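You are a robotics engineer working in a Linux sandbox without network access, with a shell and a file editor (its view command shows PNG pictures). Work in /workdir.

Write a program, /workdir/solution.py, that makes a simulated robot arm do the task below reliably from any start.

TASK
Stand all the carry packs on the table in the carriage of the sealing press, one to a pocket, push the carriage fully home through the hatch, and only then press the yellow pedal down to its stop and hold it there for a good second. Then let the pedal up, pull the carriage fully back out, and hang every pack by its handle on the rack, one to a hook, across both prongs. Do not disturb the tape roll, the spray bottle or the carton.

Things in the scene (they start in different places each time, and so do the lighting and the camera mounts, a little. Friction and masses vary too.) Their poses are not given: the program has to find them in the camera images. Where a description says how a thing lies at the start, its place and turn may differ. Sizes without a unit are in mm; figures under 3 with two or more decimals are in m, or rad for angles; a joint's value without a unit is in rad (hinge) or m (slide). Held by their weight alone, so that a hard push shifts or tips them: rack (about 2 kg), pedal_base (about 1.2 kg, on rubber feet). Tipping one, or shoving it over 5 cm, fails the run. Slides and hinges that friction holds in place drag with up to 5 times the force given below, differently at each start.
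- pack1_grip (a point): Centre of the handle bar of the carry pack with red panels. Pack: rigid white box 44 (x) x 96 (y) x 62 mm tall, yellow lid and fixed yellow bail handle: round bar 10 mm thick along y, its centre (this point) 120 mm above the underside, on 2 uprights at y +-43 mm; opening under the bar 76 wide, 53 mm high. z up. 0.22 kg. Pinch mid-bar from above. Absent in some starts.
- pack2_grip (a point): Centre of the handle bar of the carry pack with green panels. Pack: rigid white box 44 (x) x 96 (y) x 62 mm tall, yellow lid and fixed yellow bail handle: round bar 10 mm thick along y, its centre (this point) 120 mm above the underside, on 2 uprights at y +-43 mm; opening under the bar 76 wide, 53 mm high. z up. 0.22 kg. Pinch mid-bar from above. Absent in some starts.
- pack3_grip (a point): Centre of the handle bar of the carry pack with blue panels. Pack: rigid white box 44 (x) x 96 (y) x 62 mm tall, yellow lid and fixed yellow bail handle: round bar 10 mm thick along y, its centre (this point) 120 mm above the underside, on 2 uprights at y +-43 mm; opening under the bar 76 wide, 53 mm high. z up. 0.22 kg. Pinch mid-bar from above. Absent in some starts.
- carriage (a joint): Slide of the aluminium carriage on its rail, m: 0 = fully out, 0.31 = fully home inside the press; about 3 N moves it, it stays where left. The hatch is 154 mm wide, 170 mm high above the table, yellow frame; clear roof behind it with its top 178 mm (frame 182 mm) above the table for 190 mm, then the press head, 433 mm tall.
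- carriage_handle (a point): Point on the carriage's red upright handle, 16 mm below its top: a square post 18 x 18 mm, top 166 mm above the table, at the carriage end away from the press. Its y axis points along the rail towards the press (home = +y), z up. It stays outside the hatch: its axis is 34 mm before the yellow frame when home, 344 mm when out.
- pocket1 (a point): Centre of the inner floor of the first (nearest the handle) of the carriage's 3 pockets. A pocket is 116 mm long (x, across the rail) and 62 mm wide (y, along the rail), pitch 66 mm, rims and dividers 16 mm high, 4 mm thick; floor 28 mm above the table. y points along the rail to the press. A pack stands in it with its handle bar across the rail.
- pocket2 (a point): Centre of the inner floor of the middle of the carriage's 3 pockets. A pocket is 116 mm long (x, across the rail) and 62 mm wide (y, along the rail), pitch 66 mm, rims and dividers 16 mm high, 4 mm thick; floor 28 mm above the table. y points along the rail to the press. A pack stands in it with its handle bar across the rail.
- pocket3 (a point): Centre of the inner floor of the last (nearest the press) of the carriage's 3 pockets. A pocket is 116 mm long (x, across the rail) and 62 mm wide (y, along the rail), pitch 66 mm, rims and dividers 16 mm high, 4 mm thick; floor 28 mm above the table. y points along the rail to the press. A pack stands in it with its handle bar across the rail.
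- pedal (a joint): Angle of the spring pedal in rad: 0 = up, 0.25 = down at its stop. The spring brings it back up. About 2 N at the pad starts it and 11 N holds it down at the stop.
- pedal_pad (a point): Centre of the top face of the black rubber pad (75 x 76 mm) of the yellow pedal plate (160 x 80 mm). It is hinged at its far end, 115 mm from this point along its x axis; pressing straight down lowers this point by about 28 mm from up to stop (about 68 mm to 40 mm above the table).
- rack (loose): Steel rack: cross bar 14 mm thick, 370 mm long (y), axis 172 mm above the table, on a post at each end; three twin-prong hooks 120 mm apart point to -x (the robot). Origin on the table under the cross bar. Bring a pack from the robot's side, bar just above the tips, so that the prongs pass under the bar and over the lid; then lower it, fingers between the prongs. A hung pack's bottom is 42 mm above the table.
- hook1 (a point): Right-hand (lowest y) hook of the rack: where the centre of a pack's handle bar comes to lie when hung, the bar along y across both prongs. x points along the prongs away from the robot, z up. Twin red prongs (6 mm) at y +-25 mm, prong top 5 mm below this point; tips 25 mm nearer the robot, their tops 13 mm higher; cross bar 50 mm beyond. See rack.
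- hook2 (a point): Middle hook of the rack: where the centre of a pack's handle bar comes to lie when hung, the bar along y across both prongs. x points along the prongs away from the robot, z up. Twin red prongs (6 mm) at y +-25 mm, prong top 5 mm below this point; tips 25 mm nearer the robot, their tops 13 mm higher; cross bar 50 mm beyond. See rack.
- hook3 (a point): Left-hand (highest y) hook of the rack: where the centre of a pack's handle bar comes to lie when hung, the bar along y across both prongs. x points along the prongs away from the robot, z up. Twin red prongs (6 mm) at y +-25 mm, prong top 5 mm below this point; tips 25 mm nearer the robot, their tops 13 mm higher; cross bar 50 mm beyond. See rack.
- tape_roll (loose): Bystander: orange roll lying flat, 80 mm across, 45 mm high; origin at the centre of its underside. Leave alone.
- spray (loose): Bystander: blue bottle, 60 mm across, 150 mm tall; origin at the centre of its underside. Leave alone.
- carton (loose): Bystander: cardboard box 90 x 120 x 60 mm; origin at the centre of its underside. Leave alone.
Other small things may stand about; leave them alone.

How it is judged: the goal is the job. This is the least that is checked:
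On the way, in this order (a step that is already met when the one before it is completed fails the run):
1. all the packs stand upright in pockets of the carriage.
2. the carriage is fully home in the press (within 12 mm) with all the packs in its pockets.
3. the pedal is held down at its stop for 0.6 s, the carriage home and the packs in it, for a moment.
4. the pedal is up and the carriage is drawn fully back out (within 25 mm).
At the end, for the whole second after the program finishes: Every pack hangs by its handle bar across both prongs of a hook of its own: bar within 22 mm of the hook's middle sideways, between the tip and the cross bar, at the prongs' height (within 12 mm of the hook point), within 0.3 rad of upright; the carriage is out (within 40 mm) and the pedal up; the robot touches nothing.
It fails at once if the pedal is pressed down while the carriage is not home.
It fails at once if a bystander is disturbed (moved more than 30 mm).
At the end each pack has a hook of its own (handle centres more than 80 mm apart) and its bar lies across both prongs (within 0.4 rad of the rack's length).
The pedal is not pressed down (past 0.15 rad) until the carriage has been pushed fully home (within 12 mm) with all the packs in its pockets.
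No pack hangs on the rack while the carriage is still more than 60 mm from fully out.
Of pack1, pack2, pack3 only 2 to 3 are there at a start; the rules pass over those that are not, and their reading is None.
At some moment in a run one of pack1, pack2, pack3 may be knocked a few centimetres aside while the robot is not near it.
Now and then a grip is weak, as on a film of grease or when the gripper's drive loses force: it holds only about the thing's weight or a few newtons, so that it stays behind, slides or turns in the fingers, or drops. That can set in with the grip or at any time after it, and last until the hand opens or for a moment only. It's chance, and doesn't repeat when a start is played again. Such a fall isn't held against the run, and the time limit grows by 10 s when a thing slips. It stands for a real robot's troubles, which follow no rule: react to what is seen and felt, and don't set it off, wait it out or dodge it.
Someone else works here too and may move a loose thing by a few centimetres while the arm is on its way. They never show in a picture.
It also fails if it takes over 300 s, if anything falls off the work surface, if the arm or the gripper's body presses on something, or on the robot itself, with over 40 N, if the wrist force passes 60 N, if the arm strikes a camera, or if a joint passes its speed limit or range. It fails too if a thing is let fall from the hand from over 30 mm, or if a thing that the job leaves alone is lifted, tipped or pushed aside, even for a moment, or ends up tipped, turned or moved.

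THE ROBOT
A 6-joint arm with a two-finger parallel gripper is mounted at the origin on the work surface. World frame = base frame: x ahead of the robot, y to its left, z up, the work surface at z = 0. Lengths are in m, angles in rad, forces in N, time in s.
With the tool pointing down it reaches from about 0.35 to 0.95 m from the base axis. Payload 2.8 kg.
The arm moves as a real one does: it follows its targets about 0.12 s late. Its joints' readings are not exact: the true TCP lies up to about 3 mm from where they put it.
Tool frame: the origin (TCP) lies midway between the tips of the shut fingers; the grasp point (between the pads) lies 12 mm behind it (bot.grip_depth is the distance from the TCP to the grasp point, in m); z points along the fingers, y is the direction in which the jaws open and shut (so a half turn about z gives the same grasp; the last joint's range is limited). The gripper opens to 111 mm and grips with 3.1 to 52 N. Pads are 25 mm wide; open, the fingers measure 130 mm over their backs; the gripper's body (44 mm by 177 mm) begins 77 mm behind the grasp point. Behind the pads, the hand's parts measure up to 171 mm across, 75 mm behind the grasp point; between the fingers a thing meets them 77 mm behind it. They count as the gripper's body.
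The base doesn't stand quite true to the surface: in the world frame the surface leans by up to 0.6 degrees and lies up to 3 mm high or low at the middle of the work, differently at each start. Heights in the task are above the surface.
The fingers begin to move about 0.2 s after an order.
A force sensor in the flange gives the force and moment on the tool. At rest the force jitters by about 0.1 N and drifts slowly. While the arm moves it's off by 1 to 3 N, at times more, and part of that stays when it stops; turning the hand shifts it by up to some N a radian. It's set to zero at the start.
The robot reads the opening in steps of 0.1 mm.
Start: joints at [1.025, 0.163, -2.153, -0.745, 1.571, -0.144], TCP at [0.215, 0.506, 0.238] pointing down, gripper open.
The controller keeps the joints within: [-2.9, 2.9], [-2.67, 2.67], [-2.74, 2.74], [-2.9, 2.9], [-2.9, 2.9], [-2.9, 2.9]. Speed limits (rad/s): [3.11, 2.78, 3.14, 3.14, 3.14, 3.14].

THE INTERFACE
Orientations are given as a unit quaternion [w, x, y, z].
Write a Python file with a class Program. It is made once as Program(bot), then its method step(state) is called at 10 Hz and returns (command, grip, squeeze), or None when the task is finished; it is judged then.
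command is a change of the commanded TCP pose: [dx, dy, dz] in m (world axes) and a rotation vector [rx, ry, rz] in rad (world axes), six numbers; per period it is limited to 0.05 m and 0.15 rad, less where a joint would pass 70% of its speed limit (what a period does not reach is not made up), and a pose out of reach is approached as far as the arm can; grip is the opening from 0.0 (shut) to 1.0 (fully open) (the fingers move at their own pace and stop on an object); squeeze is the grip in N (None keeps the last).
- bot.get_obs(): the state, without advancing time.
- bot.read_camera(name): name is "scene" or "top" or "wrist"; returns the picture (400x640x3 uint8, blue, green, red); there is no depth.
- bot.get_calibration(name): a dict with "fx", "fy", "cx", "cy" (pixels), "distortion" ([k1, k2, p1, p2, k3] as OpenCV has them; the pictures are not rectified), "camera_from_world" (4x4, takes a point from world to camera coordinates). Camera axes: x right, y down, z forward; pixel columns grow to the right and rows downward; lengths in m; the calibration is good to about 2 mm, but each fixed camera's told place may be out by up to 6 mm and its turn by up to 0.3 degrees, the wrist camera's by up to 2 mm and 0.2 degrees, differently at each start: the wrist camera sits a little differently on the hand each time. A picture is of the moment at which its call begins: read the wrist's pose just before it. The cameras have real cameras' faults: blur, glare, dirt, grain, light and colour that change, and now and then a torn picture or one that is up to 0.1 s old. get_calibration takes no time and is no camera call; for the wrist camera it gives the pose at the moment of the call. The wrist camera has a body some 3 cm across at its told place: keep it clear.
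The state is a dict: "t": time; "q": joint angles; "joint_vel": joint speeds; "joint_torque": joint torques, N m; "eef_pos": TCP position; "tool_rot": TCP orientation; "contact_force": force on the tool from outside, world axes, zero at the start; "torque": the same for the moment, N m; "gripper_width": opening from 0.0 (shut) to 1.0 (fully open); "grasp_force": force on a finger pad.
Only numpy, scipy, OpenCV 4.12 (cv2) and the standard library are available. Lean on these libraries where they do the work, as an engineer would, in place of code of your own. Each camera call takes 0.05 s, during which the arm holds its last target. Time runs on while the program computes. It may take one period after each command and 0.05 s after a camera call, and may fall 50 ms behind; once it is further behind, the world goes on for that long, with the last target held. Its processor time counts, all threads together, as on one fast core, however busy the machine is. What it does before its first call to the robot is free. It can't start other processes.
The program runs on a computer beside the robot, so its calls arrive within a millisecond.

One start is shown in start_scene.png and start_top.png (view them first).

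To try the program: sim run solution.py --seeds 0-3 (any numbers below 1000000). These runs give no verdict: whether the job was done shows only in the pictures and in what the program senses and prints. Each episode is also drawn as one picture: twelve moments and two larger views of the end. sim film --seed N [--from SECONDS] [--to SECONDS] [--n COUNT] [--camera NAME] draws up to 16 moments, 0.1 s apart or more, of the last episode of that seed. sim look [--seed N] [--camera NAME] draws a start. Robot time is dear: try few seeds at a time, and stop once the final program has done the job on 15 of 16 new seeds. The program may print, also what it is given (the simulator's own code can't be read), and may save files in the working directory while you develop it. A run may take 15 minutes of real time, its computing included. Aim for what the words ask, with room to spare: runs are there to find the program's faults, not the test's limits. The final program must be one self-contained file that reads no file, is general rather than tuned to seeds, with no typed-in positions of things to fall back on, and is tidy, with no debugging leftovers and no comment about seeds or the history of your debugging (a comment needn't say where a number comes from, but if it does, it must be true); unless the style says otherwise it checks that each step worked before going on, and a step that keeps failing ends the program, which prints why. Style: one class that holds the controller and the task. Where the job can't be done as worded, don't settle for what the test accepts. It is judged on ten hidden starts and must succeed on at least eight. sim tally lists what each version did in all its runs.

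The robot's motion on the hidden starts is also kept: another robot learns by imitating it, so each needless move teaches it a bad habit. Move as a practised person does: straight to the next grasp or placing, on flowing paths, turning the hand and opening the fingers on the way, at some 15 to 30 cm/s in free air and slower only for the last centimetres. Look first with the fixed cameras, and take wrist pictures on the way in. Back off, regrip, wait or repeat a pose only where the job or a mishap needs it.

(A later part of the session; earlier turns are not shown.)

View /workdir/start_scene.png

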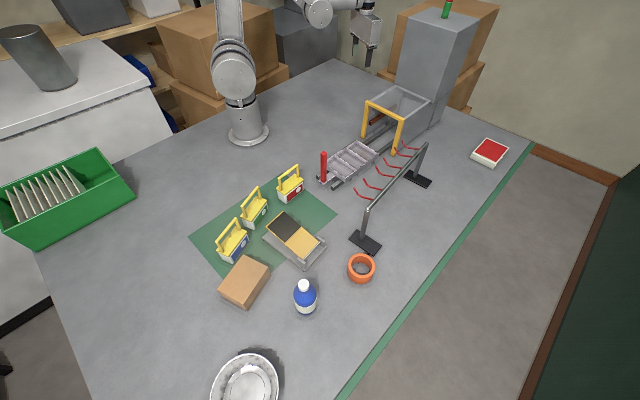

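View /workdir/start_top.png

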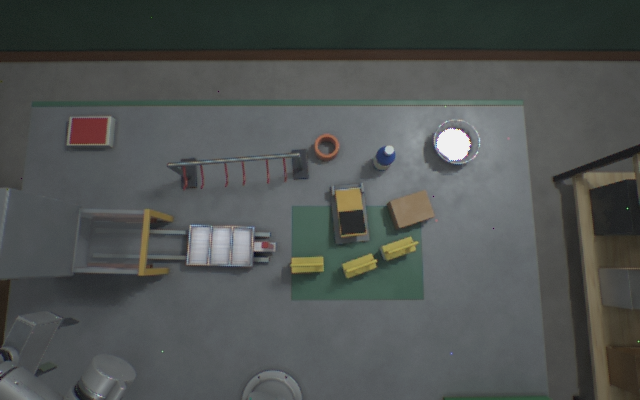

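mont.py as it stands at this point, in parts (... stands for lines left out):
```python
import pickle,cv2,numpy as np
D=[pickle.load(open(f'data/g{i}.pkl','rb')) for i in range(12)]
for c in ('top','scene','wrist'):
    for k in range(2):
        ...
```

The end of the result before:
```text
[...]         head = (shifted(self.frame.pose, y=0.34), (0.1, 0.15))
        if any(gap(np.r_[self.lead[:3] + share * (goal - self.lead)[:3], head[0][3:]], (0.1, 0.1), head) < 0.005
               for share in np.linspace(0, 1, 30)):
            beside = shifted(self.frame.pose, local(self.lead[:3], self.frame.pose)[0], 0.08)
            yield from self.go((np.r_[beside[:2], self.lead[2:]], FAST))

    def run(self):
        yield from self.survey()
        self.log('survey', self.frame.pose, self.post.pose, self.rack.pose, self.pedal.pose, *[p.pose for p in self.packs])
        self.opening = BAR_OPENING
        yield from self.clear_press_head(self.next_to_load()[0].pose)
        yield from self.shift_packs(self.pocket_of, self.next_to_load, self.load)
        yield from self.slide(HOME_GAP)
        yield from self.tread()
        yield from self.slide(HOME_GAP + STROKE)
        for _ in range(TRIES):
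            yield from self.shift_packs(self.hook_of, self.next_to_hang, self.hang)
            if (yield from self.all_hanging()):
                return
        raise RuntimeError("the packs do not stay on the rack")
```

```bash
cd /workdir; cp solution.py dev_solution.py; cat > solution.py <<'E'
"""Load the carry packs into the sealing press, work the pedal, and hang the packs on the rack.

Things are found by laying their 3-D outlines on the colour edges in the pictures: first in the two
fixed cameras, then in wrist pictures taken on the way in. Units are m, rad, N and s.

A pose is [x, y, z, yaw, pitch, roll]. A pack's pose is that of the centre of its bar, with x along
the bar. The hand's pose is that of its grasp point; at zero angles it points down with the jaws
along y, so it has the angles of a pack that it holds squarely.
"""
import itertools
from collections import deque
from types import SimpleNamespace

import cv2
import numpy as np
from scipy.optimize import differential_evolution, least_squares
from scipy.spatial.transform import Rotation

cv2.setNumThreads(1)


# ---------------------------------------------------------------------- geometry

def box(x, y, z):
    """Corners of a box, from its three ranges."""
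    return np.array(list(itertools.product(x, y, z)), float)


def rod(a, b, radius):
    """Points on a round bar with round ends."""
    ball = np.array([d for d in itertools.product((-1, 0, 1), repeat=3) if any(d)], float)
    ball *= radius / np.linalg.norm(ball, axis=1, keepdims=True)
    return np.vstack([ball + a, ball + b])


def rotation(pose):
    return Rotation.from_euler("ZYX", pose[3:])


def placed(points, pose):
    """Points of the pose's frame, in the world."""
    return np.asarray(points) @ rotation(pose).as_matrix().T + pose[:3]


def local(points, pose):
    """Points of the world, in the pose's frame."""
    return (np.asarray(points) - pose[:3]) @ rotation(pose).as_matrix()


def shifted(pose, x=0.0, y=0.0, z=0.0, yaw=0.0, roll=0.0):
    """The pose at an offset from pose, whose own tilt is left out."""
    c, s = np.cos(pose[3]), np.sin(pose[3])
    return np.array([pose[0] + c * x - s * y, pose[1] + s * x + c * y, pose[2] + z, pose[3] + yaw, 0, roll])


def at_height(pose, z):
    return np.r_[pose[:2], z, pose[3:]]


def apart(a, b):
    return np.hypot(*(a[:2] - b[:2]))


def tilt(pose):
    return np.abs(pose[4:]).max()


def facing(pose, yaw):
    """The pose or its half-turned twin, whichever is nearer to yaw."""
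    turns = round((yaw - pose[3]) / np.pi)
    return np.r_[pose[:3], pose[3] + turns * np.pi, pose[4:] * (-1) ** (turns % 2)]


def gap(pose, half, other, other_half):
    """Distance between two rectangles (pose, half sizes) seen from above; negative if they overlap."""
    turn = pose[3] - other[3]
    spans = np.abs([[np.cos(turn), np.sin(turn)], [np.sin(turn), np.cos(turn)]])
    dx, dy = other[:2] - pose[:2]
    gaps = []
    for yaw, own, far in ((pose[3], half, other_half), (other[3], other_half, half)):
        c, s = np.cos(yaw), np.sin(yaw)
        gaps.extend(np.abs([c * dx + s * dy, c * dy - s * dx]) - own - spans @ far)
    return max(gaps)


# ---------------------------------------------------------------------- the things

HOOKS = (-0.12, 0.0, 0.12)              # along the rack, from its middle hook
POCKETS = (0.088, 0.154, 0.220)         # along the rail, from the carriage's post
POCKET_FLOOR = 0.028
HOME_GAP, STROKE = 0.034, 0.310         # post to hatch frame when home; travel of the carriage
POST_WIDTH = 0.018
PEDAL_ANGLE = 0.25
PRONGS = [hook + side for hook in HOOKS for side in (-0.025, 0.025)]
PRONG_LINE = [(-0.025, 0.010), (-0.009, -0.007), (0.004, -0.008), (0.042, 0.008)]   # (x, z) from the hook

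# A model has convex parts of one colour for the outline fit, and flat patches (height, rectangles) of that
# colour for the coarse search. height is that of its origin; turn is how far it may turn when it is moved.
PACK = SimpleNamespace(
    name="packs", colour="yellow", height=0.120, turn=0.45,
    patches=[(-0.058, [(-0.047, 0.047, -0.021, 0.021)])],
    parts=[box((-0.0487, 0.0487), (-0.023, 0.023), (-0.068, -0.059)), rod((-0.043, 0, 0), (0.043, 0, 0), 0.005)]
    + [rod((x, 0, -0.058), (x, 0, 0), 0.005) for x in (-0.043, 0.043)])
POST = SimpleNamespace(
    name="carriage handle", colour="red", height=0.150, turn=0.0,
    patches=[(z, [(-0.007, 0.007, -0.007, 0.007)]) for z in (-0.07, -0.03, 0.01)],
    parts=[box((-0.008, 0.008), (-0.008, 0.008), (-0.124, 0.016))])
FRAME = SimpleNamespace(
    name="hatch", colour="amber", height=0.182, turn=0.0,
    patches=[(0, [(-0.09, 0.09, 0.002, 0.012)])],
    parts=[box((-0.092, 0.092), (0, 0.014), (-0.012, 0))]
    + [box(x, (0, 0.014), (-0.182, -0.002)) for x in ((-0.092, -0.075), (0.075, 0.092))])
RACK = SimpleNamespace(
    name="rack", colour="red", height=0.162, turn=0.12,
    patches=[(0, [(-0.025, 0.04, y - 0.001, y + 0.001) for y in PRONGS])],
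    parts=[rod((x0, y, z0), (x1, y, z1), 0.003)
           for y in PRONGS for (x0, z0), (x1, z1) in itertools.pairwise(PRONG_LINE)])
PEDAL = SimpleNamespace(
    name="pedal", colour="amber", height=0.068, turn=0.45,
    patches=[(-0.02, [(0.038, 0.108, -0.038, 0.038)]), (0.005, [(-0.046, -0.042, -0.038, 0.038)])],
    parts=[Rotation.from_euler("y", PEDAL_ANGLE).apply(box(x, (-0.04, 0.04), (-0.010, -0.003)))
           for x in ((0.0375, 0.112), (-0.045, -0.0375))])

PACK_HALF = (0.049, 0.023)
PACK_BODY = [box((-0.052, 0.052), (-0.026, 0.026), (-0.120, -0.055)),       # box and handle, a little oversize
             box((-0.051, 0.051), (-0.008, 0.008), (-0.058, 0.008))]
PACK_POINTS = np.array(                                                     # spread over the lid and the handle
    [(x, y, -0.063) for x in np.linspace(-0.046, 0.046, 7) for y in np.linspace(-0.021, 0.021, 4)]
    + [(x, 0, 0) for x in np.linspace(-0.043, 0.043, 9)]
    + [(x, 0, z) for x in (-0.043, 0.043) for z in np.linspace(-0.05, -0.01, 5)])
LID = np.array([0, 0, -0.06])


def thing(model, pose):
    """What is known of a thing: its pose, its wrist sightings on this approach, and whether the last is confirmed."""
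    return SimpleNamespace(model=model, pose=pose, sightings=[], sure=False)


# ---------------------------------------------------------------------- vision

def make_lens(cal):
    """Rectifying maps of a camera. error is how far it sees things from where they are."""
    k = np.array([[cal["fx"], 0, cal["cx"]], [0, cal["fy"], cal["cy"]], [0, 0, 1]])
    maps = cv2.initUndistortRectifyMap(k, np.asarray(cal["distortion"], float), None, k, (640, 400), cv2.CV_16SC2)
    return SimpleNamespace(k=k, maps=maps, error=np.zeros(3))


def make_view(picture, cal, lens, close=False):
    """Rectify a picture and make maps of how yellow, amber and red each pixel is. close: a wrist picture."""
    image = cv2.remap(picture, *lens.maps, cv2.INTER_LINEAR, borderMode=cv2.BORDER_REPLICATE)
    image = cv2.GaussianBlur(image.astype(np.float32), (0, 0), 0.8)
    few = image[::8, ::8].reshape(-1, 3)
    tint = (np.ptp(few, axis=1) + 3) / (few.max(axis=1) + 3)
    white = np.median(few[tint <= np.percentile(tint, 30)], axis=0)
    white *= (np.median(few) + 1) / (white.mean() + 1e-3)
    b, g, r = (channel / np.float32(w + 1) for channel, w in zip(cv2.split(image), white))
    level = np.maximum(np.maximum(r, g), b) + 0.15
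    colours = {"yellow": np.minimum(r, g) - b - 0.5 * np.abs(r - g),
               "amber": np.minimum(r, g) - b - 0.5 * np.maximum(g - r, 0.2 * (r - g)),
               "red": np.minimum(r - 2 * g + b, r - np.maximum(g, b))}
    matrix = lens.k @ np.asarray(cal["camera_from_world"])[:3]
    matrix[:, 3] += matrix[:, :3] @ lens.error
    return SimpleNamespace(image=image, matrix=matrix, focal=lens.k[0, 0], close=close,
                           blocked=np.zeros(level.shape, np.uint8),
                           maps={name: np.clip(2 * colour / level, 0, 1) for name, colour in colours.items()})


def project(view, points):
    cam = points @ view.matrix[:, :3].T + view.matrix[:, 3]
    return cam[..., :2] / np.maximum(cam[..., 2:], 0.01)


def sample(image, pixels):
    return cv2.remap(image, pixels.astype(np.float32), None, cv2.INTER_LINEAR)


def cover(view, parts):
    """Mask of the pixels that the convex parts cover."""
    mask = np.zeros_like(view.blocked)
    for part in parts:
        hull = cv2.convexHull(np.clip(16 * project(view, part), -1e5, 1e5).astype(np.int32))
        cv2.fillConvexPoly(mask, hull, 1, shift=4)
    return mask


def block_out(view, parts, pose, margin=5):
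    """Ignore the pixels that show a thing already known."""
    mask = cover(view, [placed(part, pose) for part in parts])
    view.blocked |= cv2.dilate(mask, np.ones((margin, margin), np.uint8))


def outline(view, parts):
    """Points on the visible outline of the parts, and the outward normals there in the picture."""
    points, normals = [], []
    for part in parts:
        pixels = project(view, part)
        order = cv2.convexHull(pixels.astype(np.float32), returnPoints=False)[:, 0]
        order = np.append(order, order[0])
        edges = np.diff(pixels[order], axis=0)
        lengths = np.linalg.norm(edges, axis=1) + 1e-9
        arc = np.append(0, np.cumsum(lengths))
        at = np.arange(0.5, arc[-1], 5 if view.close else 2)
        edge = np.searchsorted(arc, at) - 1
        share = ((at - arc[edge]) / lengths[edge])[:, None]
        points.append(part[order[edge]] * (1 - share) + part[order[edge + 1]] * share)
        normals.append(edges[edge, ::-1] * (1, -1) / lengths[edge, None])
    points, normals = np.vstack(points), np.vstack(normals)
    pixels = project(view, points)
    keep = np.all((pixels > 5) & (pixels < np.array(view.blocked.shape[::-1]) - 6), axis=1)
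    points, normals, pixels = points[keep], normals[keep], pixels[keep]
    (u, v), (u_out, v_out) = np.rint(pixels).astype(int).T, np.rint(pixels + 2.5 * normals).astype(int).T
    keep = (view.blocked[v, u] == 0) & (cover(view, parts)[v_out, u_out] == 0)
    return points[keep], normals[keep]


def find_edges(view, colour, points, normals, reach):
    """Where the colour ends along each normal, within reach pixels, and whether it does so clearly."""
    pixels = project(view, points)
    steps = np.arange(-reach - 1, reach + 1.1, 0.5)
    profile = sample(view.maps[colour], pixels[:, None] + steps[:, None] * normals[:, None])
    fall, steps = np.maximum(profile[:, :-4] - profile[:, 4:], 0), steps[2:-2]
    best = np.argmax(fall * (1 - 0.5 * (steps / reach) ** 2), axis=1)
    peak = fall[np.arange(len(best)), best]
    weight = np.maximum(fall - 0.6 * peak[:, None], 0) * (np.abs(steps - steps[best, None]) <= 2.5) + 1e-9
    edges = pixels + (weight @ steps / weight.sum(axis=1))[:, None] * normals
    if view.close and reach <= 4:
        # Things are many pixels wide here: put the edge half way between the colours on its two sides.
        steps = np.arange(-3, 3.1, 0.5)
        colours = sample(view.image, edges[:, None] + steps[:, None] * normals[:, None])
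        colours = colours - colours[:, -1:]
        inside = np.sum(colours * colours[:, :1], axis=2) / (np.sum(colours[:, :1] ** 2, axis=2) + 1)
        edges += (np.trapezoid(np.clip(inside, 0, 1), steps) + steps[0])[:, None] * normals
    return edges, peak > 0.07


def fit(views, model, guess, spread, reaches):
    """The pose that lays the model's outline on the colour edges, and the share of the outline that lies there.

    spread says how far each of the pose's values is likely to be from the guess (0: fixed). There is one
    round for each of the reaches, the distances in pixels over which edges are sought."""
    unit = np.diag(spread)[np.flatnonzero(spread)]

    def misses(z):
        pose = guess + z @ unit
        turn = rotation(pose).as_matrix().T
        return np.concatenate([np.sum((project(view, points @ turn + pose[:3]) - edges) * normals, axis=1)
                               for view, points, normals, edges in matches])

    z = np.zeros(len(unit))
    for reach in reaches:
        pose = guess + z @ unit
        parts = [placed(part, pose) for part in model.parts]
        matches, total = [], 0
        for view in views:
            points, normals = outline(view, parts)
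            if len(points):
                edges, clear = find_edges(view, model.colour, points, normals, reach)
                matches.append((view, local(points[clear], pose), normals[clear], edges[clear]))
                total += len(points)
        if sum(len(match[1]) for match in matches) < 12:
            return guess, 0.0
        z = least_squares(lambda z: np.append(misses(z), z), z, loss="soft_l1", f_scale=max(0.5, reach / 8),
                          x_scale="jac", max_nfev=8, ftol=1e-3).x
    return guess + z @ unit, np.sum(np.abs(misses(z)) < (2.2 if views[0].close else 1.5)) / total


def search(views, model, centre, half, yaws, count, cell=0.004):
    """The few poses, within half of centre, at which the model's patches stand out best from their surroundings."""
    size = 5 + int(max(np.hypot(max(-x0, x1), max(-y0, y1))
                       for _, rects in model.patches for x0, x1, y0, y1 in rects) / cell)
    nx, ny = (np.asarray(half) / cell).astype(int) + size
    grid = np.stack(np.meshgrid(np.arange(-nx, nx + 1), np.arange(-ny, ny + 1)), axis=-1) * cell + centre[:2]
    scores = np.zeros((len(yaws), 2 * (ny - size) + 1, 2 * (nx - size) + 1), np.float32)
    maps = [np.minimum(view.maps[model.colour], 0.6) * (1 - view.blocked) for view in views]
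    for height, rects in model.patches:
        plane = np.dstack([grid, np.full(grid.shape[:2], centre[2] + height)])
        seen = np.mean([sample(colour, project(view, plane)) for view, colour in zip(views, maps)], axis=0)
        for score, yaw in zip(scores, yaws):
            inside = np.zeros((2 * size + 1, 2 * size + 1), np.uint8)
            for x0, x1, y0, y1 in rects:
                corners = placed([(x0, y0, 0), (x1, y0, 0), (x1, y1, 0), (x0, y1, 0)], np.array([0, 0, 0, yaw, 0, 0]))
                cv2.fillConvexPoly(inside, np.rint(16 * (corners[:, :2] / cell + size)).astype(np.int32), 1, shift=4)
            around = cv2.dilate(inside, np.ones((7, 7), np.uint8)) - inside
            kernel = (inside / inside.sum() - around / around.sum()).astype(np.float32)
            score += cv2.matchTemplate(seen, kernel, cv2.TM_CCORR) / len(model.patches)
    best, which = scores.max(axis=0), scores.argmax(axis=0)
    poses = []
    for _ in range(count):
        _, peak, _, (u, v) = cv2.minMaxLoc(best)
        if peak < 0.04:
            break
        poses.append(np.array([*grid[v + size, u + size], centre[2], yaws[which[v, u]], 0, 0]))
        cv2.circle(best, (u, v), int(0.04 / cell), 0, -1)
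    return poses


def search_fallen(views, near, reach=0.3):
    """The pack pose, at any tilt, that best explains the unblocked yellow around near, and the views that show it."""
    masks = [cv2.morphologyEx(np.uint8(view.maps["yellow"] > 0.3) * (1 - view.blocked), cv2.MORPH_OPEN, np.ones((2, 2)))
             for view in views]
    side = np.arange(-reach, reach, 0.01)
    grid = np.stack(np.meshgrid(near[0] + side, near[1] + side, np.arange(0.02, 0.18, 0.01)), axis=-1)
    votes = np.prod([0.05 + sample(cv2.blur(np.float32(mask), (11, 11)), project(view, grid.reshape(len(side), -1, 3)))
                     for view, mask in zip(views, masks)], axis=0)
    centre = grid.reshape(-1, 3)[np.argmax(votes)]
    evidence = []
    for view, mask in zip(views, masks):
        scale = view.focal / (view.matrix[2] @ np.append(centre, 1))        # pixels per m
        pixels = np.argwhere(mask)[:, ::-1]
        pixels = pixels[np.linalg.norm(pixels - project(view, centre), axis=1) < 0.1 * scale]
        if len(pixels) > 20 and len(evidence) < 2:
            distance = cv2.distanceTransform(1 - (mask | view.blocked), cv2.DIST_L2, 3) / scale
            evidence.append((view, scale, np.float32(pixels[::max(1, len(pixels) // 40)]), distance))
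    if not evidence:
        return near, []
    middle = PACK_POINTS.mean(axis=0)

    def cost(trials):
        """Depth under the table, plus how far the yellow is from the pack and the pack from the yellow."""
        turns = Rotation.from_euler("ZYX", trials[3:].T).as_matrix().transpose(0, 2, 1)
        points = (PACK_POINTS - middle) @ turns + trials[:3].T[:, None]
        lowest = ((PACK_BODY[0] - middle) @ turns)[..., 2].min(axis=1) + trials[2]
        total = np.maximum(-0.012 - lowest, 0)
        for view, scale, yellow, distance in evidence:
            pixels = np.float32(project(view, points))
            dx, dy = (pixels[:, :, None, axis] - yellow[:, axis] for axis in (0, 1))
            total += np.clip(np.sqrt((dx * dx + dy * dy).min(axis=1)) / scale, 0.004, 0.02).mean(axis=1)
            total += np.minimum(sample(distance, pixels), 0.012).mean(axis=1)
        return total

    bounds = [(c - 0.06, c + 0.06) for c in centre] + [(-np.pi / 2, np.pi / 2), (-1.6, 1.6), (-1.9, 1.9)]
    best = differential_evolution(cost, bounds, strategy="randtobest1bin", popsize=30, maxiter=70, tol=0.02,
                                  polish=False, vectorized=True, updating="deferred", rng=0).x
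    return np.r_[placed(-middle, best), best[3:]], [view for view, *_ in evidence]


# ---------------------------------------------------------------------- controller and task

PERIOD = 0.1
FAST, NEAR, CLOSE, SLOW = 0.28, 0.15, 0.1, 0.04     # speeds, from free air to the last centimetres
TURN = 1.3                                          # turning speed
DOWN = Rotation.from_euler("x", np.pi)
HAND_HALF = (0.025, 0.089)                          # the gripper's body, seen from above
FULL_WIDTH, FINGER_SPEED, FINGER_DELAY = 0.111, 0.12, 0.2
BAR_OPENING, HOOK_OPENING = 0.036, 0.030
POST_OPENING, HATCH_OPENING, POST_HOLD = 0.046, 0.031, 0.0195
PACK_SQUEEZE, SWING_SQUEEZE, POST_SQUEEZE = 22.0, 5.0, 13.0
BAR_DEPTH = 0.006                                   # of a held pack's bar, behind the grasp point
ENTRY, LANE, OVER_TIPS = -0.064, -0.040, 0.032      # a bar from its hook: coming down; just before the tips; above
PEDAL_HOLD, PEDAL_FORCE = 1.3, 19.0
TRIES = 4
WORK_CENTRE, WORK_HALF = (0.6, 0.0), (0.35, 0.62)   # the part of the table that is searched
LEVEL = np.array([0.01, 0.01, 0, 0.1, 0, 0])        # spread of a thing that stands on the table
PACK_YAWS = np.arange(0, np.pi, np.pi / 16)


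class Program:
    """The job is a generator that yields one command a period; a step that keeps failing raises RuntimeError."""

    def __init__(self, bot):
        self.bot = bot
        self.lenses = {name: make_lens(bot.get_calibration(name)) for name in ("top", "scene", "wrist")}
        self.state = bot.get_obs()
        self.sent = self.hand()                     # the pose last commanded
        self.lead = self.sent.copy()                # runs along the route; the command is its moving average
        self.trail = deque([self.sent] * 3, maxlen=3)
        self.opening, self.squeeze = FULL_WIDTH, PACK_SQUEEZE
        self.post = self.frame = self.rack = self.pedal = None
        self.packs = []
        self.surveyed_post = None                   # as the fixed cameras saw it, until they have been corrected
        self.held, self.grips = None, []            # the pack in the hand, and measurements of how it sits there
        self.job = self.run()

    def step(self, state):
        self.state = state
        try:
            return next(self.job, None)
        except RuntimeError as reason:
            print(f"Stopped at {state['t']:.1f} s: {reason}")
            return None

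    def run(self):
        yield from self.survey()
        self.opening = BAR_OPENING
        yield from self.clear_press_head(self.next_to_load()[0].pose)
        yield from self.shift_packs(self.pocket_of, self.next_to_load, self.load)
        yield from self.slide(home=True)
        yield from self.tread()
        yield from self.slide(home=False)
        yield from self.shift_packs(self.hook_of, self.next_to_hang, self.hang)
        yield from self.wait(0.2)
        print(f"Done: {len(self.packs)} packs sealed and seen hanging on the rack")

    # ------------------------------------------------------------------ senses

    def hand(self):
        tool = Rotation.from_quat(self.state["tool_rot"], scalar_first=True)
        return np.r_[self.state["eef_pos"] - tool.apply((0, 0, self.bot.grip_depth)), (tool * DOWN).as_euler("ZYX")]

    def width(self):
        return self.state["gripper_width"] * FULL_WIDTH

    def force(self):
        return np.array(self.state["contact_force"])

    def fixed_view(self, name, shots=1):
        picture = np.mean([self.bot.read_camera(name) for _ in range(shots)], axis=0).astype(np.uint8)
        return make_view(picture, self.bot.get_calibration(name), self.lenses[name])

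    def wrist_view(self):
        """A wrist picture with the gripper blocked out."""
        self.state = self.bot.get_obs()
        cal = self.bot.get_calibration("wrist")
        view = make_view(self.bot.read_camera("wrist"), cal, self.lenses["wrist"], close=True)
        half = self.width() / 2
        parts = [box((-0.05, 0.024), (-0.09, 0.09), (0.084, 0.10))]
        for side in (-1, 1):
            parts.append(box((-0.014, 0.014), (side * (half - 0.001), side * (half + 0.011)), (-0.013, 0.08)))
            parts.append(box((-0.016, 0.016), (side * half, side * (half + 0.034)), (0.068, 0.09)))
        block_out(view, parts, self.hand())
        return view

    # ------------------------------------------------------------------ motion

    def tick(self):
        """Send one command."""
        self.trail.append(self.lead.copy())
        before, self.sent = self.sent, np.mean(self.trail, axis=0)
        tip = (0, 0, -self.bot.grip_depth)
        turn = (rotation(self.sent) * rotation(before).inv()).as_rotvec()
        yield np.r_[placed(tip, self.sent) - placed(tip, before), turn], self.opening / FULL_WIDTH, self.squeeze

    def wait(self, seconds):
        for _ in range(round(seconds / PERIOD)):
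            yield from self.tick()

    def halt(self):
        """Stay where the hand is now, rather than catch up with the command. Always True."""
        self.lead = np.r_[self.hand()[:3], self.sent[3:]]
        self.trail.extend([self.lead.copy()] * self.trail.maxlen)
        return True

    def follow(self, route, until=None, settle=0.0):
        """Run through the (pose, speed) legs that route() gives, which may shift on the way.

        until() is asked every period, also for settle seconds after the last leg. If it says yes,
        the route is broken off and the result is False."""
        leg, rest = 0, round(settle / PERIOD)
        while leg < len(route()) or rest > 0:
            if until and until():
                return False
            legs, time = route(), PERIOD
            if leg == len(legs):
                rest -= 1
            while leg < len(legs) and time > 0:
                pose, speed = legs[leg]
                way = pose - self.lead
                needed = max(np.linalg.norm(way[:3]) / speed, np.linalg.norm(way[3:]) / TURN, 1e-6)
                self.lead = self.lead + way * min(1, time / needed)
                leg += needed <= time
                time -= needed
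            yield from self.tick()
        return True

    def go(self, *legs, until=None, settle=0.0):
        return (yield from self.follow(lambda: legs, until, settle))

    def bump(self, limit):
        """A test that halts the hand when the force differs by over limit from the present one."""
        start = self.force()
        return lambda: np.linalg.norm(self.force() - start) > limit and self.halt()

    def blocks(self, without=None, rack=True):
        """What stands in the way, as (pose, half sizes, height of the top)."""
        blocks = [(self.post.pose, (0.009, 0.009), 0.166),
                  (shifted(self.post.pose, y=POCKETS[1]), (0.062, 0.101), 0.044),
                  (shifted(self.frame.pose, y=0.102), (0.092, 0.102), 0.182),
                  (shifted(self.pedal.pose, x=0.03), (0.1, 0.05), 0.075)]
        if rack:
            blocks += [(shifted(self.rack.pose, x=0.015), (0.043, 0.148), 0.177),
                       (shifted(self.rack.pose, x=0.05), (0.008, 0.193), 0.18)]
        for pack in self.packs:
            if pack is not without:
                body = placed(PACK_BODY[0], pack.pose)
                corners = local(np.vstack([body, pack.pose[:3]]), shifted(pack.pose))[:, :2]
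                low, high = corners.min(axis=0), corners.max(axis=0)
                top = max(pack.pose[2] + 0.005, body[:, 2].max())
                blocks.append((shifted(pack.pose, *(low + high) / 2), (high - low) / 2 - 0.003, top))
        return blocks

    def arch(self, goal):
        """Poses along the shortest way to goal that passes over everything in between."""
        half, below = (PACK_HALF, PACK.height) if self.held else ((0.013, 0.03), 0.012)
        start, blocks = self.lead, self.blocks(without=self.held)
        length = max(apart(start, goal), 0.1 * abs(goal[3] - start[3]), 0.001)
        shares = np.linspace(0, 1, int(length / 0.012) + 2)

        def over(turned_by):
            """The way on which the hand's turn is finished at that share of the distance."""
            def pose_at(share):
                return start + np.repeat([share, min(1, share / turned_by)], 3) * (goal - start)

            profile = [(0, start[2]), (1, goal[2]), (0, -1), (1, -1)]
            for share in shares:
                pose, margin = pose_at(share), 0.006 + min(0.014, 0.5 * length * min(share, 1 - share))
                profile += [(share, top + below + 0.022) for *block, top in blocks if gap(pose, half, *block) < margin]
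            profile = np.array(profile)
            hull = profile[cv2.convexHull(profile.astype(np.float32), returnPoints=False)[:, 0]]
            ridge = np.array(sorted((share, z) for share, z in hull if z > 0 and (share < 1 or z > goal[2]))
                             + [(1, goal[2])])
            if turned_by < 1:
                ridge = np.insert(ridge, np.searchsorted(ridge[:, 0], turned_by),
                                  (turned_by, np.interp(turned_by, *ridge.T)), axis=0)
            return [at_height(pose_at(share), z) for share, z in ridge]

        shares_of_turn = (1, 0.6) if self.held and length < 0.25 else (1,)
        return min(map(over, shares_of_turn), key=lambda way: round(max(pose[2] for pose in way), 2))

    def close_in(self, target, goal, drop, sight_range, until=None):
        """Go to drop above goal() and come down to it, watching the target once within sight_range.

        True on arrival with two wrist pictures that agree on where the target is."""
        target.sightings, target.sure = [], False
        first = goal()
        arch = self.arch(first + (0, 0, drop, 0, 0, 0))
        shares = [min(1, apart(self.lead, pose) / max(apart(self.lead, first), 1e-6)) for pose in arch]
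        pause = 0

        def route():
            last = goal()
            return [(pose + share * (last - first), FAST) for pose, share in zip(arch, shares)] + [(last, NEAR)]

        def looking():
            nonlocal pause
            pause -= 1
            hand = self.hand()
            if pause <= 0 and apart(hand, goal()) < sight_range and abs(hand[3] - goal()[3]) < 0.7:
                self.watch(target)
                pause = 2 if target.sure else 1
            return until and until()

        if not (yield from self.follow(route, looking)):
            return False
        for _ in range(10):
            if target.sure and apart(self.hand(), goal()) < 0.005:
                return True
            if not (yield from self.go((goal(), NEAR), until=looking)):
                break
        return False

    def clear_press_head(self, goal):
        """If the straight way from the start to goal grazes the tall press head, set off along the press first."""
        head = shifted(self.frame.pose, y=0.34)
        if any(gap(np.r_[point, head[3:]], (0.1, 0.1), head, (0.1, 0.15)) < 0.005
               for point in np.linspace(self.lead[:3], goal[:3], 30)):
            beside = shifted(self.frame.pose, local(self.lead[:3], self.frame.pose)[0], 0.08)
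            yield from self.go((np.r_[beside[:2], self.lead[2:]], FAST))

    # ------------------------------------------------------------------ finding things

    def survey(self):
        """Find everything with the fixed cameras."""
        for _ in range(TRIES):
            views = [self.fixed_view(name, shots=2) for name in ("top", "scene")]
            found = {}
            for model, yaws in ((FRAME, np.linspace(-0.4, 0.4, 11)), (POST, [0]), (RACK, np.linspace(-0.4, 0.4, 21)),
                                (PEDAL, np.linspace(-1.05, 1.05, 15)), (PACK, PACK_YAWS)):
                found[model.name] = self.candidates(views, model, yaws)
                if found[model.name] and model.colour == "amber":
                    for view, pose in zip(views, found[model.name][0]):
                        block_out(view, model.parts, pose)
            missing = [name for name, poses in found.items() if len(poses) < (2 if name == PACK.name else 1)]
            if not missing:
                break
            yield from self.wait(0.2)
        else:
            raise RuntimeError(f"the fixed cameras do not show the {', '.join(missing)}")
        in_top, in_scene = found[FRAME.name][0]
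        error = np.r_[(in_top - in_scene)[:2] / 2, 0, 0, 0, 0]
        self.lenses["top"].error, self.lenses["scene"].error = error[:3].copy(), -error[:3]
        self.frame, self.post, self.rack, self.pedal = (
            thing(model, found[model.name][0][0] - error) for model in (FRAME, POST, RACK, PEDAL))
        self.packs = [thing(PACK, in_top - error) for in_top, _ in found[PACK.name][:len(POCKETS)]]
        rail = self.frame.pose - self.post.pose
        self.frame.pose[3] = self.post.pose[3] = np.arctan2(-rail[0], rail[1])
        self.surveyed_post = self.post.pose

    @staticmethod
    def candidates(views, model, yaws):
        """Separate places where both fixed cameras see the model, best first, as (pose in top, pose in scene)."""
        top, scene = views
        spread = LEVEL * (1, 1, 1, model is not POST, 1, 1)
        count, least = (5, 1.4) if model is PACK else (2, 1.15)
        centre, fits, found = np.r_[WORK_CENTRE, model.height], [], []
        for guess in search(views if model is POST else [top], model, centre, WORK_HALF, yaws, count):
            in_top, top_quality = fit([top], model, guess, spread, (4, 3, 3))
            in_scene, scene_quality = fit([scene], model, in_top, spread, (6, 3))
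            fits.append((top_quality + scene_quality, in_top, in_scene))
        for quality, in_top, in_scene in sorted(fits, key=lambda result: -result[0]):
            separate = all(gap(in_top, PACK_HALF, better, PACK_HALF) > -0.01 for better, _ in found)
            if quality > least and apart(in_top, in_scene) < 0.03 and separate:
                found.append((in_top, in_scene))
        return found

    def refind(self, view, target, spread, reaches, half, yaws):
        """Fit the target where it was. If it is not there, search within half of that place."""
        best = fit([view], target.model, target.pose, spread, reaches)
        if best[1] < 0.7 and not tilt(target.pose):
            for guess in search([view], target.model, target.pose, (half, half), yaws, 3):
                if best[1] < 0.7 and all(apart(guess, pack.pose) > 0.03 for pack in self.packs if pack is not target):
                    best = max(best, fit([view], target.model, guess, spread, reaches), key=lambda result: result[1])
        return best

    def glance(self, packs):
        """See from above whether any of the packs on the table has been moved since it was last seen."""
        view = self.fixed_view("top")
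        for pack in packs:
            pose, quality = self.refind(view, pack, LEVEL, (4, 3), 0.1, PACK_YAWS)
            if quality >= 0.7:
                pack.pose = pose

    def watch(self, target):
        """Correct the target's pose from a wrist picture. One may be torn or old, so two have to agree."""
        view, model, tilted = self.wrist_view(), target.model, tilt(target.pose) > 0
        if self.held:
            block_out(view, PACK_BODY, self.measure_grip(view))
        for pack in self.packs:
            if pack is not self.held and pack is not target and (model is PACK or model is RACK):
                block_out(view, PACK_BODY if model is RACK else PACK.parts, pack.pose)
        spread = np.array([0.015, 0.015, 0.003 * (tilted or model is RACK),
                           0.1 * (model.turn > 0), 0.05 * tilted, 0.05 * tilted])
        yaws = np.unique(target.pose[3] + model.turn * np.linspace(-1, 1, 7))
        pose, quality = self.refind(view, target, spread, (16, 8, 4), 0.06, yaws)
        if quality < 0.55:
            return
        target.sightings.append(pose)
        alike = [seen for seen in target.sightings[-5:] if apart(seen, pose) < 0.004 and abs(seen[3] - pose[3]) < 0.05]
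        target.sure = len(alike) > 1
        if target.sure:
            self.update(target, np.median(alike[-3:], axis=0))
        if target is self.post and len(alike) > 2 and self.surveyed_post is not None:
            self.correct_fixed_cameras()

    def update(self, target, pose):
        """Give the target a new pose. The packs in the carriage or on the rack go along with it."""
        place_of = self.pocket_of if target is self.post else self.hook_of if target is self.rack else None
        for pack in self.packs:
            if place_of and place_of(pack) is not None:
                pack.pose = np.r_[placed(local(pack.pose[:3], target.pose), pose), pack.pose[3:]]
        target.pose = pose

    def correct_fixed_cameras(self):
        """Take the fixed cameras' error from where the wrist camera finds the post."""
        correction, self.surveyed_post = self.post.pose - self.surveyed_post, None
        if np.linalg.norm(correction) < 0.015:
            for name in ("top", "scene"):
                self.lenses[name].error -= correction[:3]
            for known in [self.frame, self.rack, self.pedal] + self.loose_packs():
                known.pose = known.pose + correction

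    @staticmethod
    def upright_at(view, pose):
        """The pose of a pack that the view shows upright at about pose, else None."""
        spread = np.array([0.005, 0.005, 0.003, 0.03, 0.02, 0.02])
        seen, quality = fit([view], PACK, pose, spread, (12, 6, 4) if view.close else (5, 3))
        if quality > 0.6 and tilt(seen) < 0.13 and -0.016 < seen[2] - pose[2] < 0.012 and apart(seen, pose) < 0.02:
            return np.r_[seen[:2], pose[2], seen[3], 0, 0]
        return None

    def strayed_pack(self):
        """A pack that is no longer seen where it was left, or None."""
        doubtful = self.packs
        for _ in range(2 * TRIES):
            for look in (self.wrist_view, lambda: self.fixed_view("scene")):
                view = look()
                doubtful = [pack for pack in doubtful if self.upright_at(view, pack.pose) is None]
                if not doubtful:
                    return None
                yield from self.tick()
        return doubtful[0]

    def relocate(self, pack):
        """Find a pack that is not where it should be, however it lies."""
        near = self.hand() if self.held else pack.pose
        self.held, self.opening = None, BAR_OPENING
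        height = max(self.lead[2], 0.24)
        yield from self.go((at_height(shifted(self.lead), height), FAST), settle=0.4)
        for _ in range(TRIES):
            views = [self.wrist_view(), self.fixed_view("scene"), self.fixed_view("top")]
            for view in views:
                for known in [self.frame, self.pedal] + [other for other in self.packs if other is not pack]:
                    block_out(view, known.model.parts, known.pose, 9 if view.close else 5)
            near, witnesses = search_fallen(views, near)
            near, quality = fit(witnesses, PACK, near, np.array([0.01, 0.01, 0.01, 0.1, 0.1, 0.1]), (10, 6, 4))
            if quality > 0.65:
                if tilt(near) < 0.1:
                    near = at_height(shifted(near), PACK.height if near[2] < PACK.height + 0.012 else near[2])
                pack.pose = near
                return
            # Look again from above that place, but within reach and short of the press head.
            x, y, _ = local(near[:3], self.frame.pose)
            above = shifted(self.frame.pose, x, min(y, 0.06))[:2]
            above *= np.clip(np.hypot(*above), 0.38, 0.8) / np.hypot(*above)
            yield from self.go((np.r_[above, height, self.lead[3] / 2, 0, 0], FAST), settle=0.4)
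        raise RuntimeError("a pack is lost and the cameras do not show where it lies")

    # ------------------------------------------------------------------ gripping

    def grasp(self):
        self.opening = 0
        for _ in range(12):
            yield from self.tick()
            if self.state["grasp_force"] > 0.5 * self.squeeze or self.width() < 0.003:
                break

    def release(self, opening):
        """Open the fingers, and wait only until they have begun to part."""
        width, self.opening, self.held = self.width(), opening, None
        for _ in range(8):
            yield from self.tick()
            if self.width() > min(width + 0.003, opening - 0.003):
                break

    def dropped(self):
        """Whether the fingers have shut on nothing. A hand on its way down halts, so as not to follow the pack."""
        gone = self.width() < 0.006
        if gone and self.lead[2] < self.hand()[2] - 0.003:
            self.halt()
        return gone

    def grip(self):
        """The pose of the held pack's lid in the hand's frame."""
        return np.median(self.grips[-3:], axis=0)

    def measure_grip(self, view):
        """Measure how the held pack sits in the hand, and return its pose."""
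        hand = self.hand()
        guess = np.r_[hand[:3], (rotation(hand) * rotation(self.grip())).as_euler("ZYX")]
        spread = np.array([0.004, 0.004, 0.004, 0.02, 0.03, 0.05])
        pose, quality = fit([view], PACK, guess, spread, (10, 4))
        if quality < 0.6:
            pose, quality = max((fit([view], PACK, hand + (0, 0, 0, 0, 0, roll), spread * (1, 1, 1, 1, 4, 4), (16, 8, 4))
                                 for roll in (-0.4, 0, 0.4)), key=lambda result: result[1])
        if quality < 0.6:
            return guess
        angles = (rotation(hand).inv() * rotation(pose)).as_euler("ZYX")
        self.grips.append(np.r_[local(placed(LID, pose), hand), angles * (np.abs(angles) > 0.08)])
        return pose

    def holding(self, pose):
        """The hand's pose that puts the held pack at pose."""
        grip = self.grip()
        turn = rotation(pose) * rotation(grip).inv()
        return np.r_[placed(LID, pose) - turn.apply(grip[:3]), turn.as_euler("ZYX")]

    # ------------------------------------------------------------------ packs

    def pocket_of(self, pack):
        x, y, z = local(pack.pose[:3], self.post.pose)
        turn = facing(pack.pose, self.post.pose[3])[3] - self.post.pose[3]
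        seated = max(abs(turn), tilt(pack.pose)) < 0.2 and abs(x) < 0.015 and -0.016 < z < 0.011
        return next((i for i, along in enumerate(POCKETS) if seated and abs(y - along) < 0.015), None)

    def hook_of(self, pack):
        x, y, z = local(pack.pose[:3], self.rack.pose)
        turn = facing(pack.pose, self.rack.pose[3] + np.pi / 2)[3] - self.rack.pose[3] - np.pi / 2
        hanging = max(abs(turn), tilt(pack.pose)) < 0.25 and abs(x) < 0.02 and abs(z) < 0.014
        return next((i for i, along in enumerate(HOOKS) if hanging and abs(y - along) < 0.02), None)

    def loose_packs(self):
        return [pack for pack in self.packs if self.pocket_of(pack) is None]

    def over_prongs(self):
        """Whether the hand is past the tips of the prongs, at about their height."""
        x, y, z = local(self.lead[:3], self.rack.pose)
        return -0.025 < x < 0.05 and abs(y) < 0.17 and -0.02 < z < 0.05

    def shift_packs(self, place_of, choose, carry):
        """Carry packs until place_of(pack) names a place for each. choose() gives the next pack and its place."""
        mishaps = 0
        while mishaps <= 2 * TRIES:
            if any(place_of(pack) is None for pack in self.packs):
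                pack, along = choose()
                if not (yield from carry(pack, along)):
                    yield from self.relocate(pack)
                mishaps += place_of(pack) is None
            else:
                pack = yield from self.strayed_pack()
                if pack is None:
                    return
                yield from self.relocate(pack)
                mishaps += 1
        raise RuntimeError(f"trying to {carry.__name__} the packs keeps failing")

    def next_to_load(self):
        """A fallen pack or else the one nearest the carriage, and the free pocket nearest the press."""
        loose = self.loose_packs()
        if self.surveyed_post is None:
            self.glance([pack for pack in loose if not tilt(pack.pose)])
        free = set(range(len(self.packs))) - {self.pocket_of(pack) for pack in self.packs}
        return min(loose, key=lambda pack: (not tilt(pack.pose), apart(pack.pose, self.post.pose))), POCKETS[max(free)]

    def next_to_hang(self):
        """The outer hooks come first, each with the pack at its end of the carriage: that leaves most room."""
        taken = [self.hook_of(pack) for pack in self.packs]
        along = next(HOOKS[i] for i in (2, 0, 1) if i < len(self.packs) and i not in taken)
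        waiting = [pack for pack, hook in zip(self.packs, taken) if hook is None]
        return min(waiting, key=lambda pack: (self.pocket_of(pack) is not None, -along * pack.pose[1])), along

    def pick(self, pack):
        """Pinch the pack's bar and lift it a little. True if it is between the fingers."""
        most_yaw = np.arctan2(pack.pose[1], pack.pose[0]) + 2.5         # keeps the last joint off its limit
        pack.pose = facing(pack.pose, min(self.lead[3] / 2, most_yaw - np.pi / 2))
        blocks = self.blocks(without=pack)
        if np.hypot(*pack.pose[:2]) < 0.32 or any(
                top > pack.pose[2] + 0.065 and gap(pack.pose, HAND_HALF, *block) < 0 for *block, top in blocks):
            raise RuntimeError("a pack has fallen where the hand cannot get at its bar")
        leaning = abs(pack.pose[5]) > 0.2
        self.opening, self.squeeze = BAR_OPENING, SWING_SQUEEZE if leaning else PACK_SQUEEZE

        def bar(z):
            return np.r_[pack.pose[:2], z, pack.pose[3], np.clip(pack.pose[4], -0.5, 0.5), 0]

        if not (yield from self.close_in(pack, lambda: bar(pack.pose[2] + 0.032), 0.04, 0.1)):
            return False
        floor = max((top for *block, top in blocks
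                     if top < pack.pose[2] and gap(pack.pose, (0.013, 0.027), *block) < 0), default=0.008)
        pinch = bar(max(pack.pose[2] - BAR_DEPTH, floor + self.bot.grip_depth + 0.002))
        if not (yield from self.go((pinch, SLOW if leaning else CLOSE), until=self.bump(10))):
            return False
        yield from self.grasp()
        if not 0.007 < self.width() < 0.014:
            return False
        self.held, self.grips = pack, [np.r_[LID + (0, 0, BAR_DEPTH), 0, 0, 0]]
        if leaning:
            yield from self.swing_up(pack)
        else:
            yield from self.go((shifted(self.lead, z=0.02), NEAR))
        x, y, _ = local(self.lead[:3], self.rack.pose)
        if x > ENTRY + 0.008 and abs(y) < 0.2 and not self.over_prongs():       # it had fallen under the prongs
            yield from self.go((np.r_[shifted(self.rack.pose, ENTRY, y)[:2], self.lead[2:]], CLOSE), until=self.bump(12))
        return not self.dropped()

    def swing_up(self, pack):
        """Raise a toppled pack's bar over its foot. In a light pinch the pack turns upright about the round bar."""
        foot, start = placed((0, 0, -PACK.height), pack.pose), self.lead
        half_way = np.r_[0.7 * start[:2] + 0.3 * foot[:2], 0.3 * start[2] + 0.7 * (foot[2] + 0.11), start[3], 0, 0]
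        above = np.r_[foot[:2], foot[2] + 0.135, half_way[3:]]
        yield from self.go((half_way, CLOSE), (above, CLOSE), until=self.dropped, settle=0.5)
        self.squeeze = PACK_SQUEEZE
        for _ in range(2):
            self.measure_grip(self.wrist_view())

    def let_go(self, pack, pose, opening, rise):
        """Release the pack and look at it while the hand rises. True if it is upright at pose."""
        yield from self.release(opening)
        yield from self.go((at_height(self.lead, self.lead[2] + rise), FAST))
        pack.pose = pose
        for _ in range(3):
            seen = self.upright_at(self.wrist_view(), pose)
            if seen is not None:
                pack.pose = seen
                return True
            yield from self.tick()
        return False

    def load(self, pack, along):
        """Stand the pack in the pocket that lies along from the post. True if that worked."""
        if not (yield from self.pick(pack)):
            return False

        def pocket(z):
            # A pack that sits a little high or low in the hand shows that the table lies that much high or low.
            table = np.clip(self.grip()[2] - LID[2] - BAR_DEPTH, -0.005, 0.008)
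            return at_height(shifted(self.post.pose, y=along), table + POCKET_FLOOR + PACK.height + z)

        def hand(z):
            return self.holding(pocket(z))

        for tries_left in (1, 0):
            if not (yield from self.close_in(self.post, lambda: hand(0.04), 0.06, along - 0.04, self.dropped)):
                if self.dropped():
                    return False
                if not tries_left:
                    raise RuntimeError("the wrist camera does not show the carriage handle")
            else:
                bump = self.bump(6)
                yield from self.go((hand(0.022), 0.12), (hand(0.0005), SLOW),
                                   until=lambda: bump() or self.dropped(), settle=0.2)
                if self.dropped() or self.hand()[2] < hand(0.007)[2] or not tries_left:
                    return (yield from self.let_go(pack, pocket(0), BAR_OPENING, 0.04))
            yield from self.go((hand(0.06), NEAR))

    def hang(self, pack, along):
        """Hang the pack on the hook that lies along from the rack's middle. True if that worked."""
        if not (yield from self.pick(pack)):
            return False
        side = -1 if along > 0 else 1               # keeps the wrist camera over the rack
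        blocks = [block for *block, top in self.blocks(without=pack, rack=False) if top > 0.06]

        def hook(x, y, z, lean=0.0):
            return shifted(self.rack.pose, x, along + y, z, side * np.pi / 2, -side * lean)

        def hand(*offset):
            return self.holding(hook(*offset))

        def room(x, y):
            return min(gap(hook(x, y, 0), PACK_HALF, *block) for block in blocks)

        # With no room to come down in front of the hook, the pack comes down aside of it and slides along just
        # before the tips, its lid under them. Where even that is tight, its box is leant further under them.
        aside = max(np.arange(-13, 14) / 100, key=lambda y: min(room(ENTRY, y), 0.011) - 0.01 * abs(y))
        lean = 0.2 * (room(LANE, 0) < 0.01)
        over = OVER_TIPS + 0.004 * bool(aside)

        def lane():
            return [(hand(LANE - 0.02 * lean, y, over, lean), 0.09) for y in (aside, 0) if aside]

        for _ in range(TRIES):
            if self.over_prongs():
                yield from self.go((at_height(self.lead, hand(0, 0, over)[2]), 0.07),
                                   until=lambda: self.watch(self.rack), settle=0.2)
                legs = []
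            elif (yield from self.close_in(self.rack, lambda: hand(ENTRY, aside, over), 0.05, 0.07, self.dropped)):
                legs = lane()
            elif self.dropped():
                return False
            else:
                continue
            bump = self.bump(6)
            yield from self.go(*legs, (hand(0, 0, OVER_TIPS), CLOSE), (hand(0, 0, 0.012), CLOSE),
                               (hand(0, 0, -0.001), SLOW), until=lambda: bump() or self.dropped(), settle=0.2)
            if self.dropped() or np.linalg.norm((self.hand() - hand(0, 0, 0))[:3]) < 0.01:
                return (yield from self.let_go(pack, hook(0, 0, 0), HOOK_OPENING, 0.055))
            if not self.over_prongs():
                yield from self.go(*lane()[:1], (hand(ENTRY, aside, over), 0.09))
        raise RuntimeError("the hook cannot be seen, or the way onto it is blocked")

    # ------------------------------------------------------------------ press

    def slide(self, home):
        """Take the carriage by its post and move it to its stop, home or out."""
        end = HOME_GAP if home else HOME_GAP + STROKE

        def post(z):
            return shifted(self.post.pose, z=z)

        for _ in range(TRIES):
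            at_hatch = apart(self.frame.pose, self.post.pose) < HOME_GAP + 0.016
            self.opening, self.squeeze = HATCH_OPENING if at_hatch else POST_OPENING, POST_SQUEEZE
            arrived = False
            if ((yield from self.close_in(self.post, lambda: post(0.058), 0.015, 0.1)) and
                    (yield from self.go((post(0.04), CLOSE), (post(0.026), 0.06), (post(0), 0.12), until=self.bump(8)))):
                self.opening = POST_HOLD
                yield from self.wait(FINGER_DELAY + (self.width() - POST_HOLD) / FINGER_SPEED)
                arrived = yield from self.drag(1 if home else -1, apart(self.frame.pose, self.post.pose) - end)
                yield from self.release(HATCH_OPENING)
            yield from self.go((at_height(self.lead, 0.21), 0.2))
            if arrived:
                self.frame.pose = at_height(shifted(self.post.pose, y=end), self.frame.pose[2])
                return
        raise RuntimeError(f"the carriage does not go {'home' if home else 'out'}")

    def drag(self, way, distance):
        """Move the post along the rail. True if it meets a stop at about that distance.

        The fingers hold the post with a little play, so that the stiff arm does not fight the rail, and with
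        a light squeeze, so that they give way at the stop."""
        start, idle, drags = self.lead.copy(), self.force(), []

        def blocked(limit):
            drags.append(-way * rotation(start).inv().apply(self.force() - idle)[1])
            forced_open = len(drags) > 2 and self.width() > POST_HOLD + 0.004
            return (drags[-1] > limit or forced_open) and self.halt()

        nearly = way * max(way * distance - (0.012 if way > 0 else 0.008), 0)
        free = yield from self.go((shifted(start, y=nearly), 0.2), until=lambda: blocked(25))
        if free:
            limit = np.median(drags) + 6 if len(drags) > 4 else 21
            free = yield from self.go((shifted(start, y=distance + way * 0.022), 0.028),
                                      until=lambda: blocked(limit), settle=0.2)
        moved = local(self.hand()[:3], start)[1] - way * (self.width() - POST_WIDTH) / 2
        self.update(self.post, shifted(self.post.pose, y=moved))
        return not free and drags[-1] > np.median(drags) + 4 and abs(moved - distance) < 0.02

    def tread(self):
        """Press the pedal to its stop with the shut fingers, hold it there, and let it up."""
        self.opening = 0
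        tall = [block for *block, top in self.blocks() if top > 0.11]

        def room(yaw):
            return min(gap(np.r_[self.pedal.pose[:3], yaw, 0, 0], HAND_HALF, *block) for block in tall)

        yaw = max((0, 0.4, 0.8), key=lambda yaw: min(room(yaw), 0.02))

        def pad(z):
            """The finger tips z above the raised pad, which draws away from its hinge as it goes down."""
            x, y = shifted(self.pedal.pose, x=0.23 * min(z, 0))[:2]
            return np.array([x, y, PEDAL.height + self.bot.grip_depth + z, yaw, 0, 0])

        for _ in range(TRIES):
            stopped = False
            if (yield from self.close_in(self.pedal, lambda: pad(0.03), 0.06, 0.08)):
                idle = self.force()[2]
                free = yield from self.go((pad(0.006), 0.12), (pad(-0.019), SLOW), (pad(-0.044), 0.012),
                                          until=lambda: self.force()[2] - idle > 15 and self.halt())
                stopped = not free and self.hand()[2] < pad(-0.016)[2]
                for _ in range(round(PEDAL_HOLD / PERIOD) if stopped else 0):
                    yield from self.tick()
                    self.lead[2] += np.clip(0.00002 * (self.force()[2] - idle - PEDAL_FORCE), -0.0002, 0.0002)
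                yield from self.go((pad(0), CLOSE))
            yield from self.go((pad(0.06), FAST))
            if stopped:
                return (yield from self.check_pedal_up())
        raise RuntimeError("the pedal cannot be seen, or does not go down to its stop")

    def check_pedal_up(self):
        for _ in range(2 * TRIES):
            for look, reaches in ((self.wrist_view, (12, 4)), (lambda: self.fixed_view("scene"), (5, 3))):
                if fit([look()], PEDAL, self.pedal.pose, LEVEL, reaches)[1] > 0.6:
                    return
                yield from self.tick()
        raise RuntimeError("the pedal does not come back up")
E
awk 'length>120{print FILENAME": "FNR": "length}' solution.py; python3 -c "
from rec import load
print([round(float(l[3]),2) for s in range(200,208) for l in load(s,False)['log'] if l[2]=='up'])"
cat > t9.py <<'E'
import pickle,time,numpy as np,solution as S,dev_solution as D
class Bot:
    grip_depth=.0115
    def __init__(s,d): s.d=d;s.i=0
    def get_obs(s): return s.d['st']
    def get_calibration(s,n): return s.d[n+'_cal']
    def read_camera(s,n): s.i+=1;return s.d[n][s.i%2]
bad=0
for i in list(range(12))+list(range(100,140)):
    d=pickle.load(open(f'data/g{i}.pkl','rb'));a=S.Program(Bot(d));b=D.Program(Bot(d));list(a.survey());list(b.survey())
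    e=max(np.abs(x.pose-y.pose)[:3].max() for x,y in zip([a.post,a.rack,a.pedal,a.frame]+a.packs,[b.post,b.rack,b.pedal,b.frame]+b.packs))
    if len(a.packs)!=len(b.packs) or e>.002: print(i,len(a.packs),len(b.packs),e)
    if list(a.clear_press_head(a.next_to_load()[0].pose)): print('detour',i,end=' ')
E
OMP_NUM_THREADS=1 python3 t9.py
```

```text
solution.py: 742: 121
solution.py: 841: 121
solution.py: 953: 121
[0.37, 0.92, 0.87, 0.8, 0.88, 0.76, 0.94, 0.85, 0.71]
detour 0 detour 1 detour 8 detour 9 detour 101 detour 103 detour 110 detour 113 detour 116 detour 119 detour 120 detour 121 detour 123 detour 124 detour 126 detour 129 detour 130 detour 132 detour 135 detour 136 detour 137 detour 138
```

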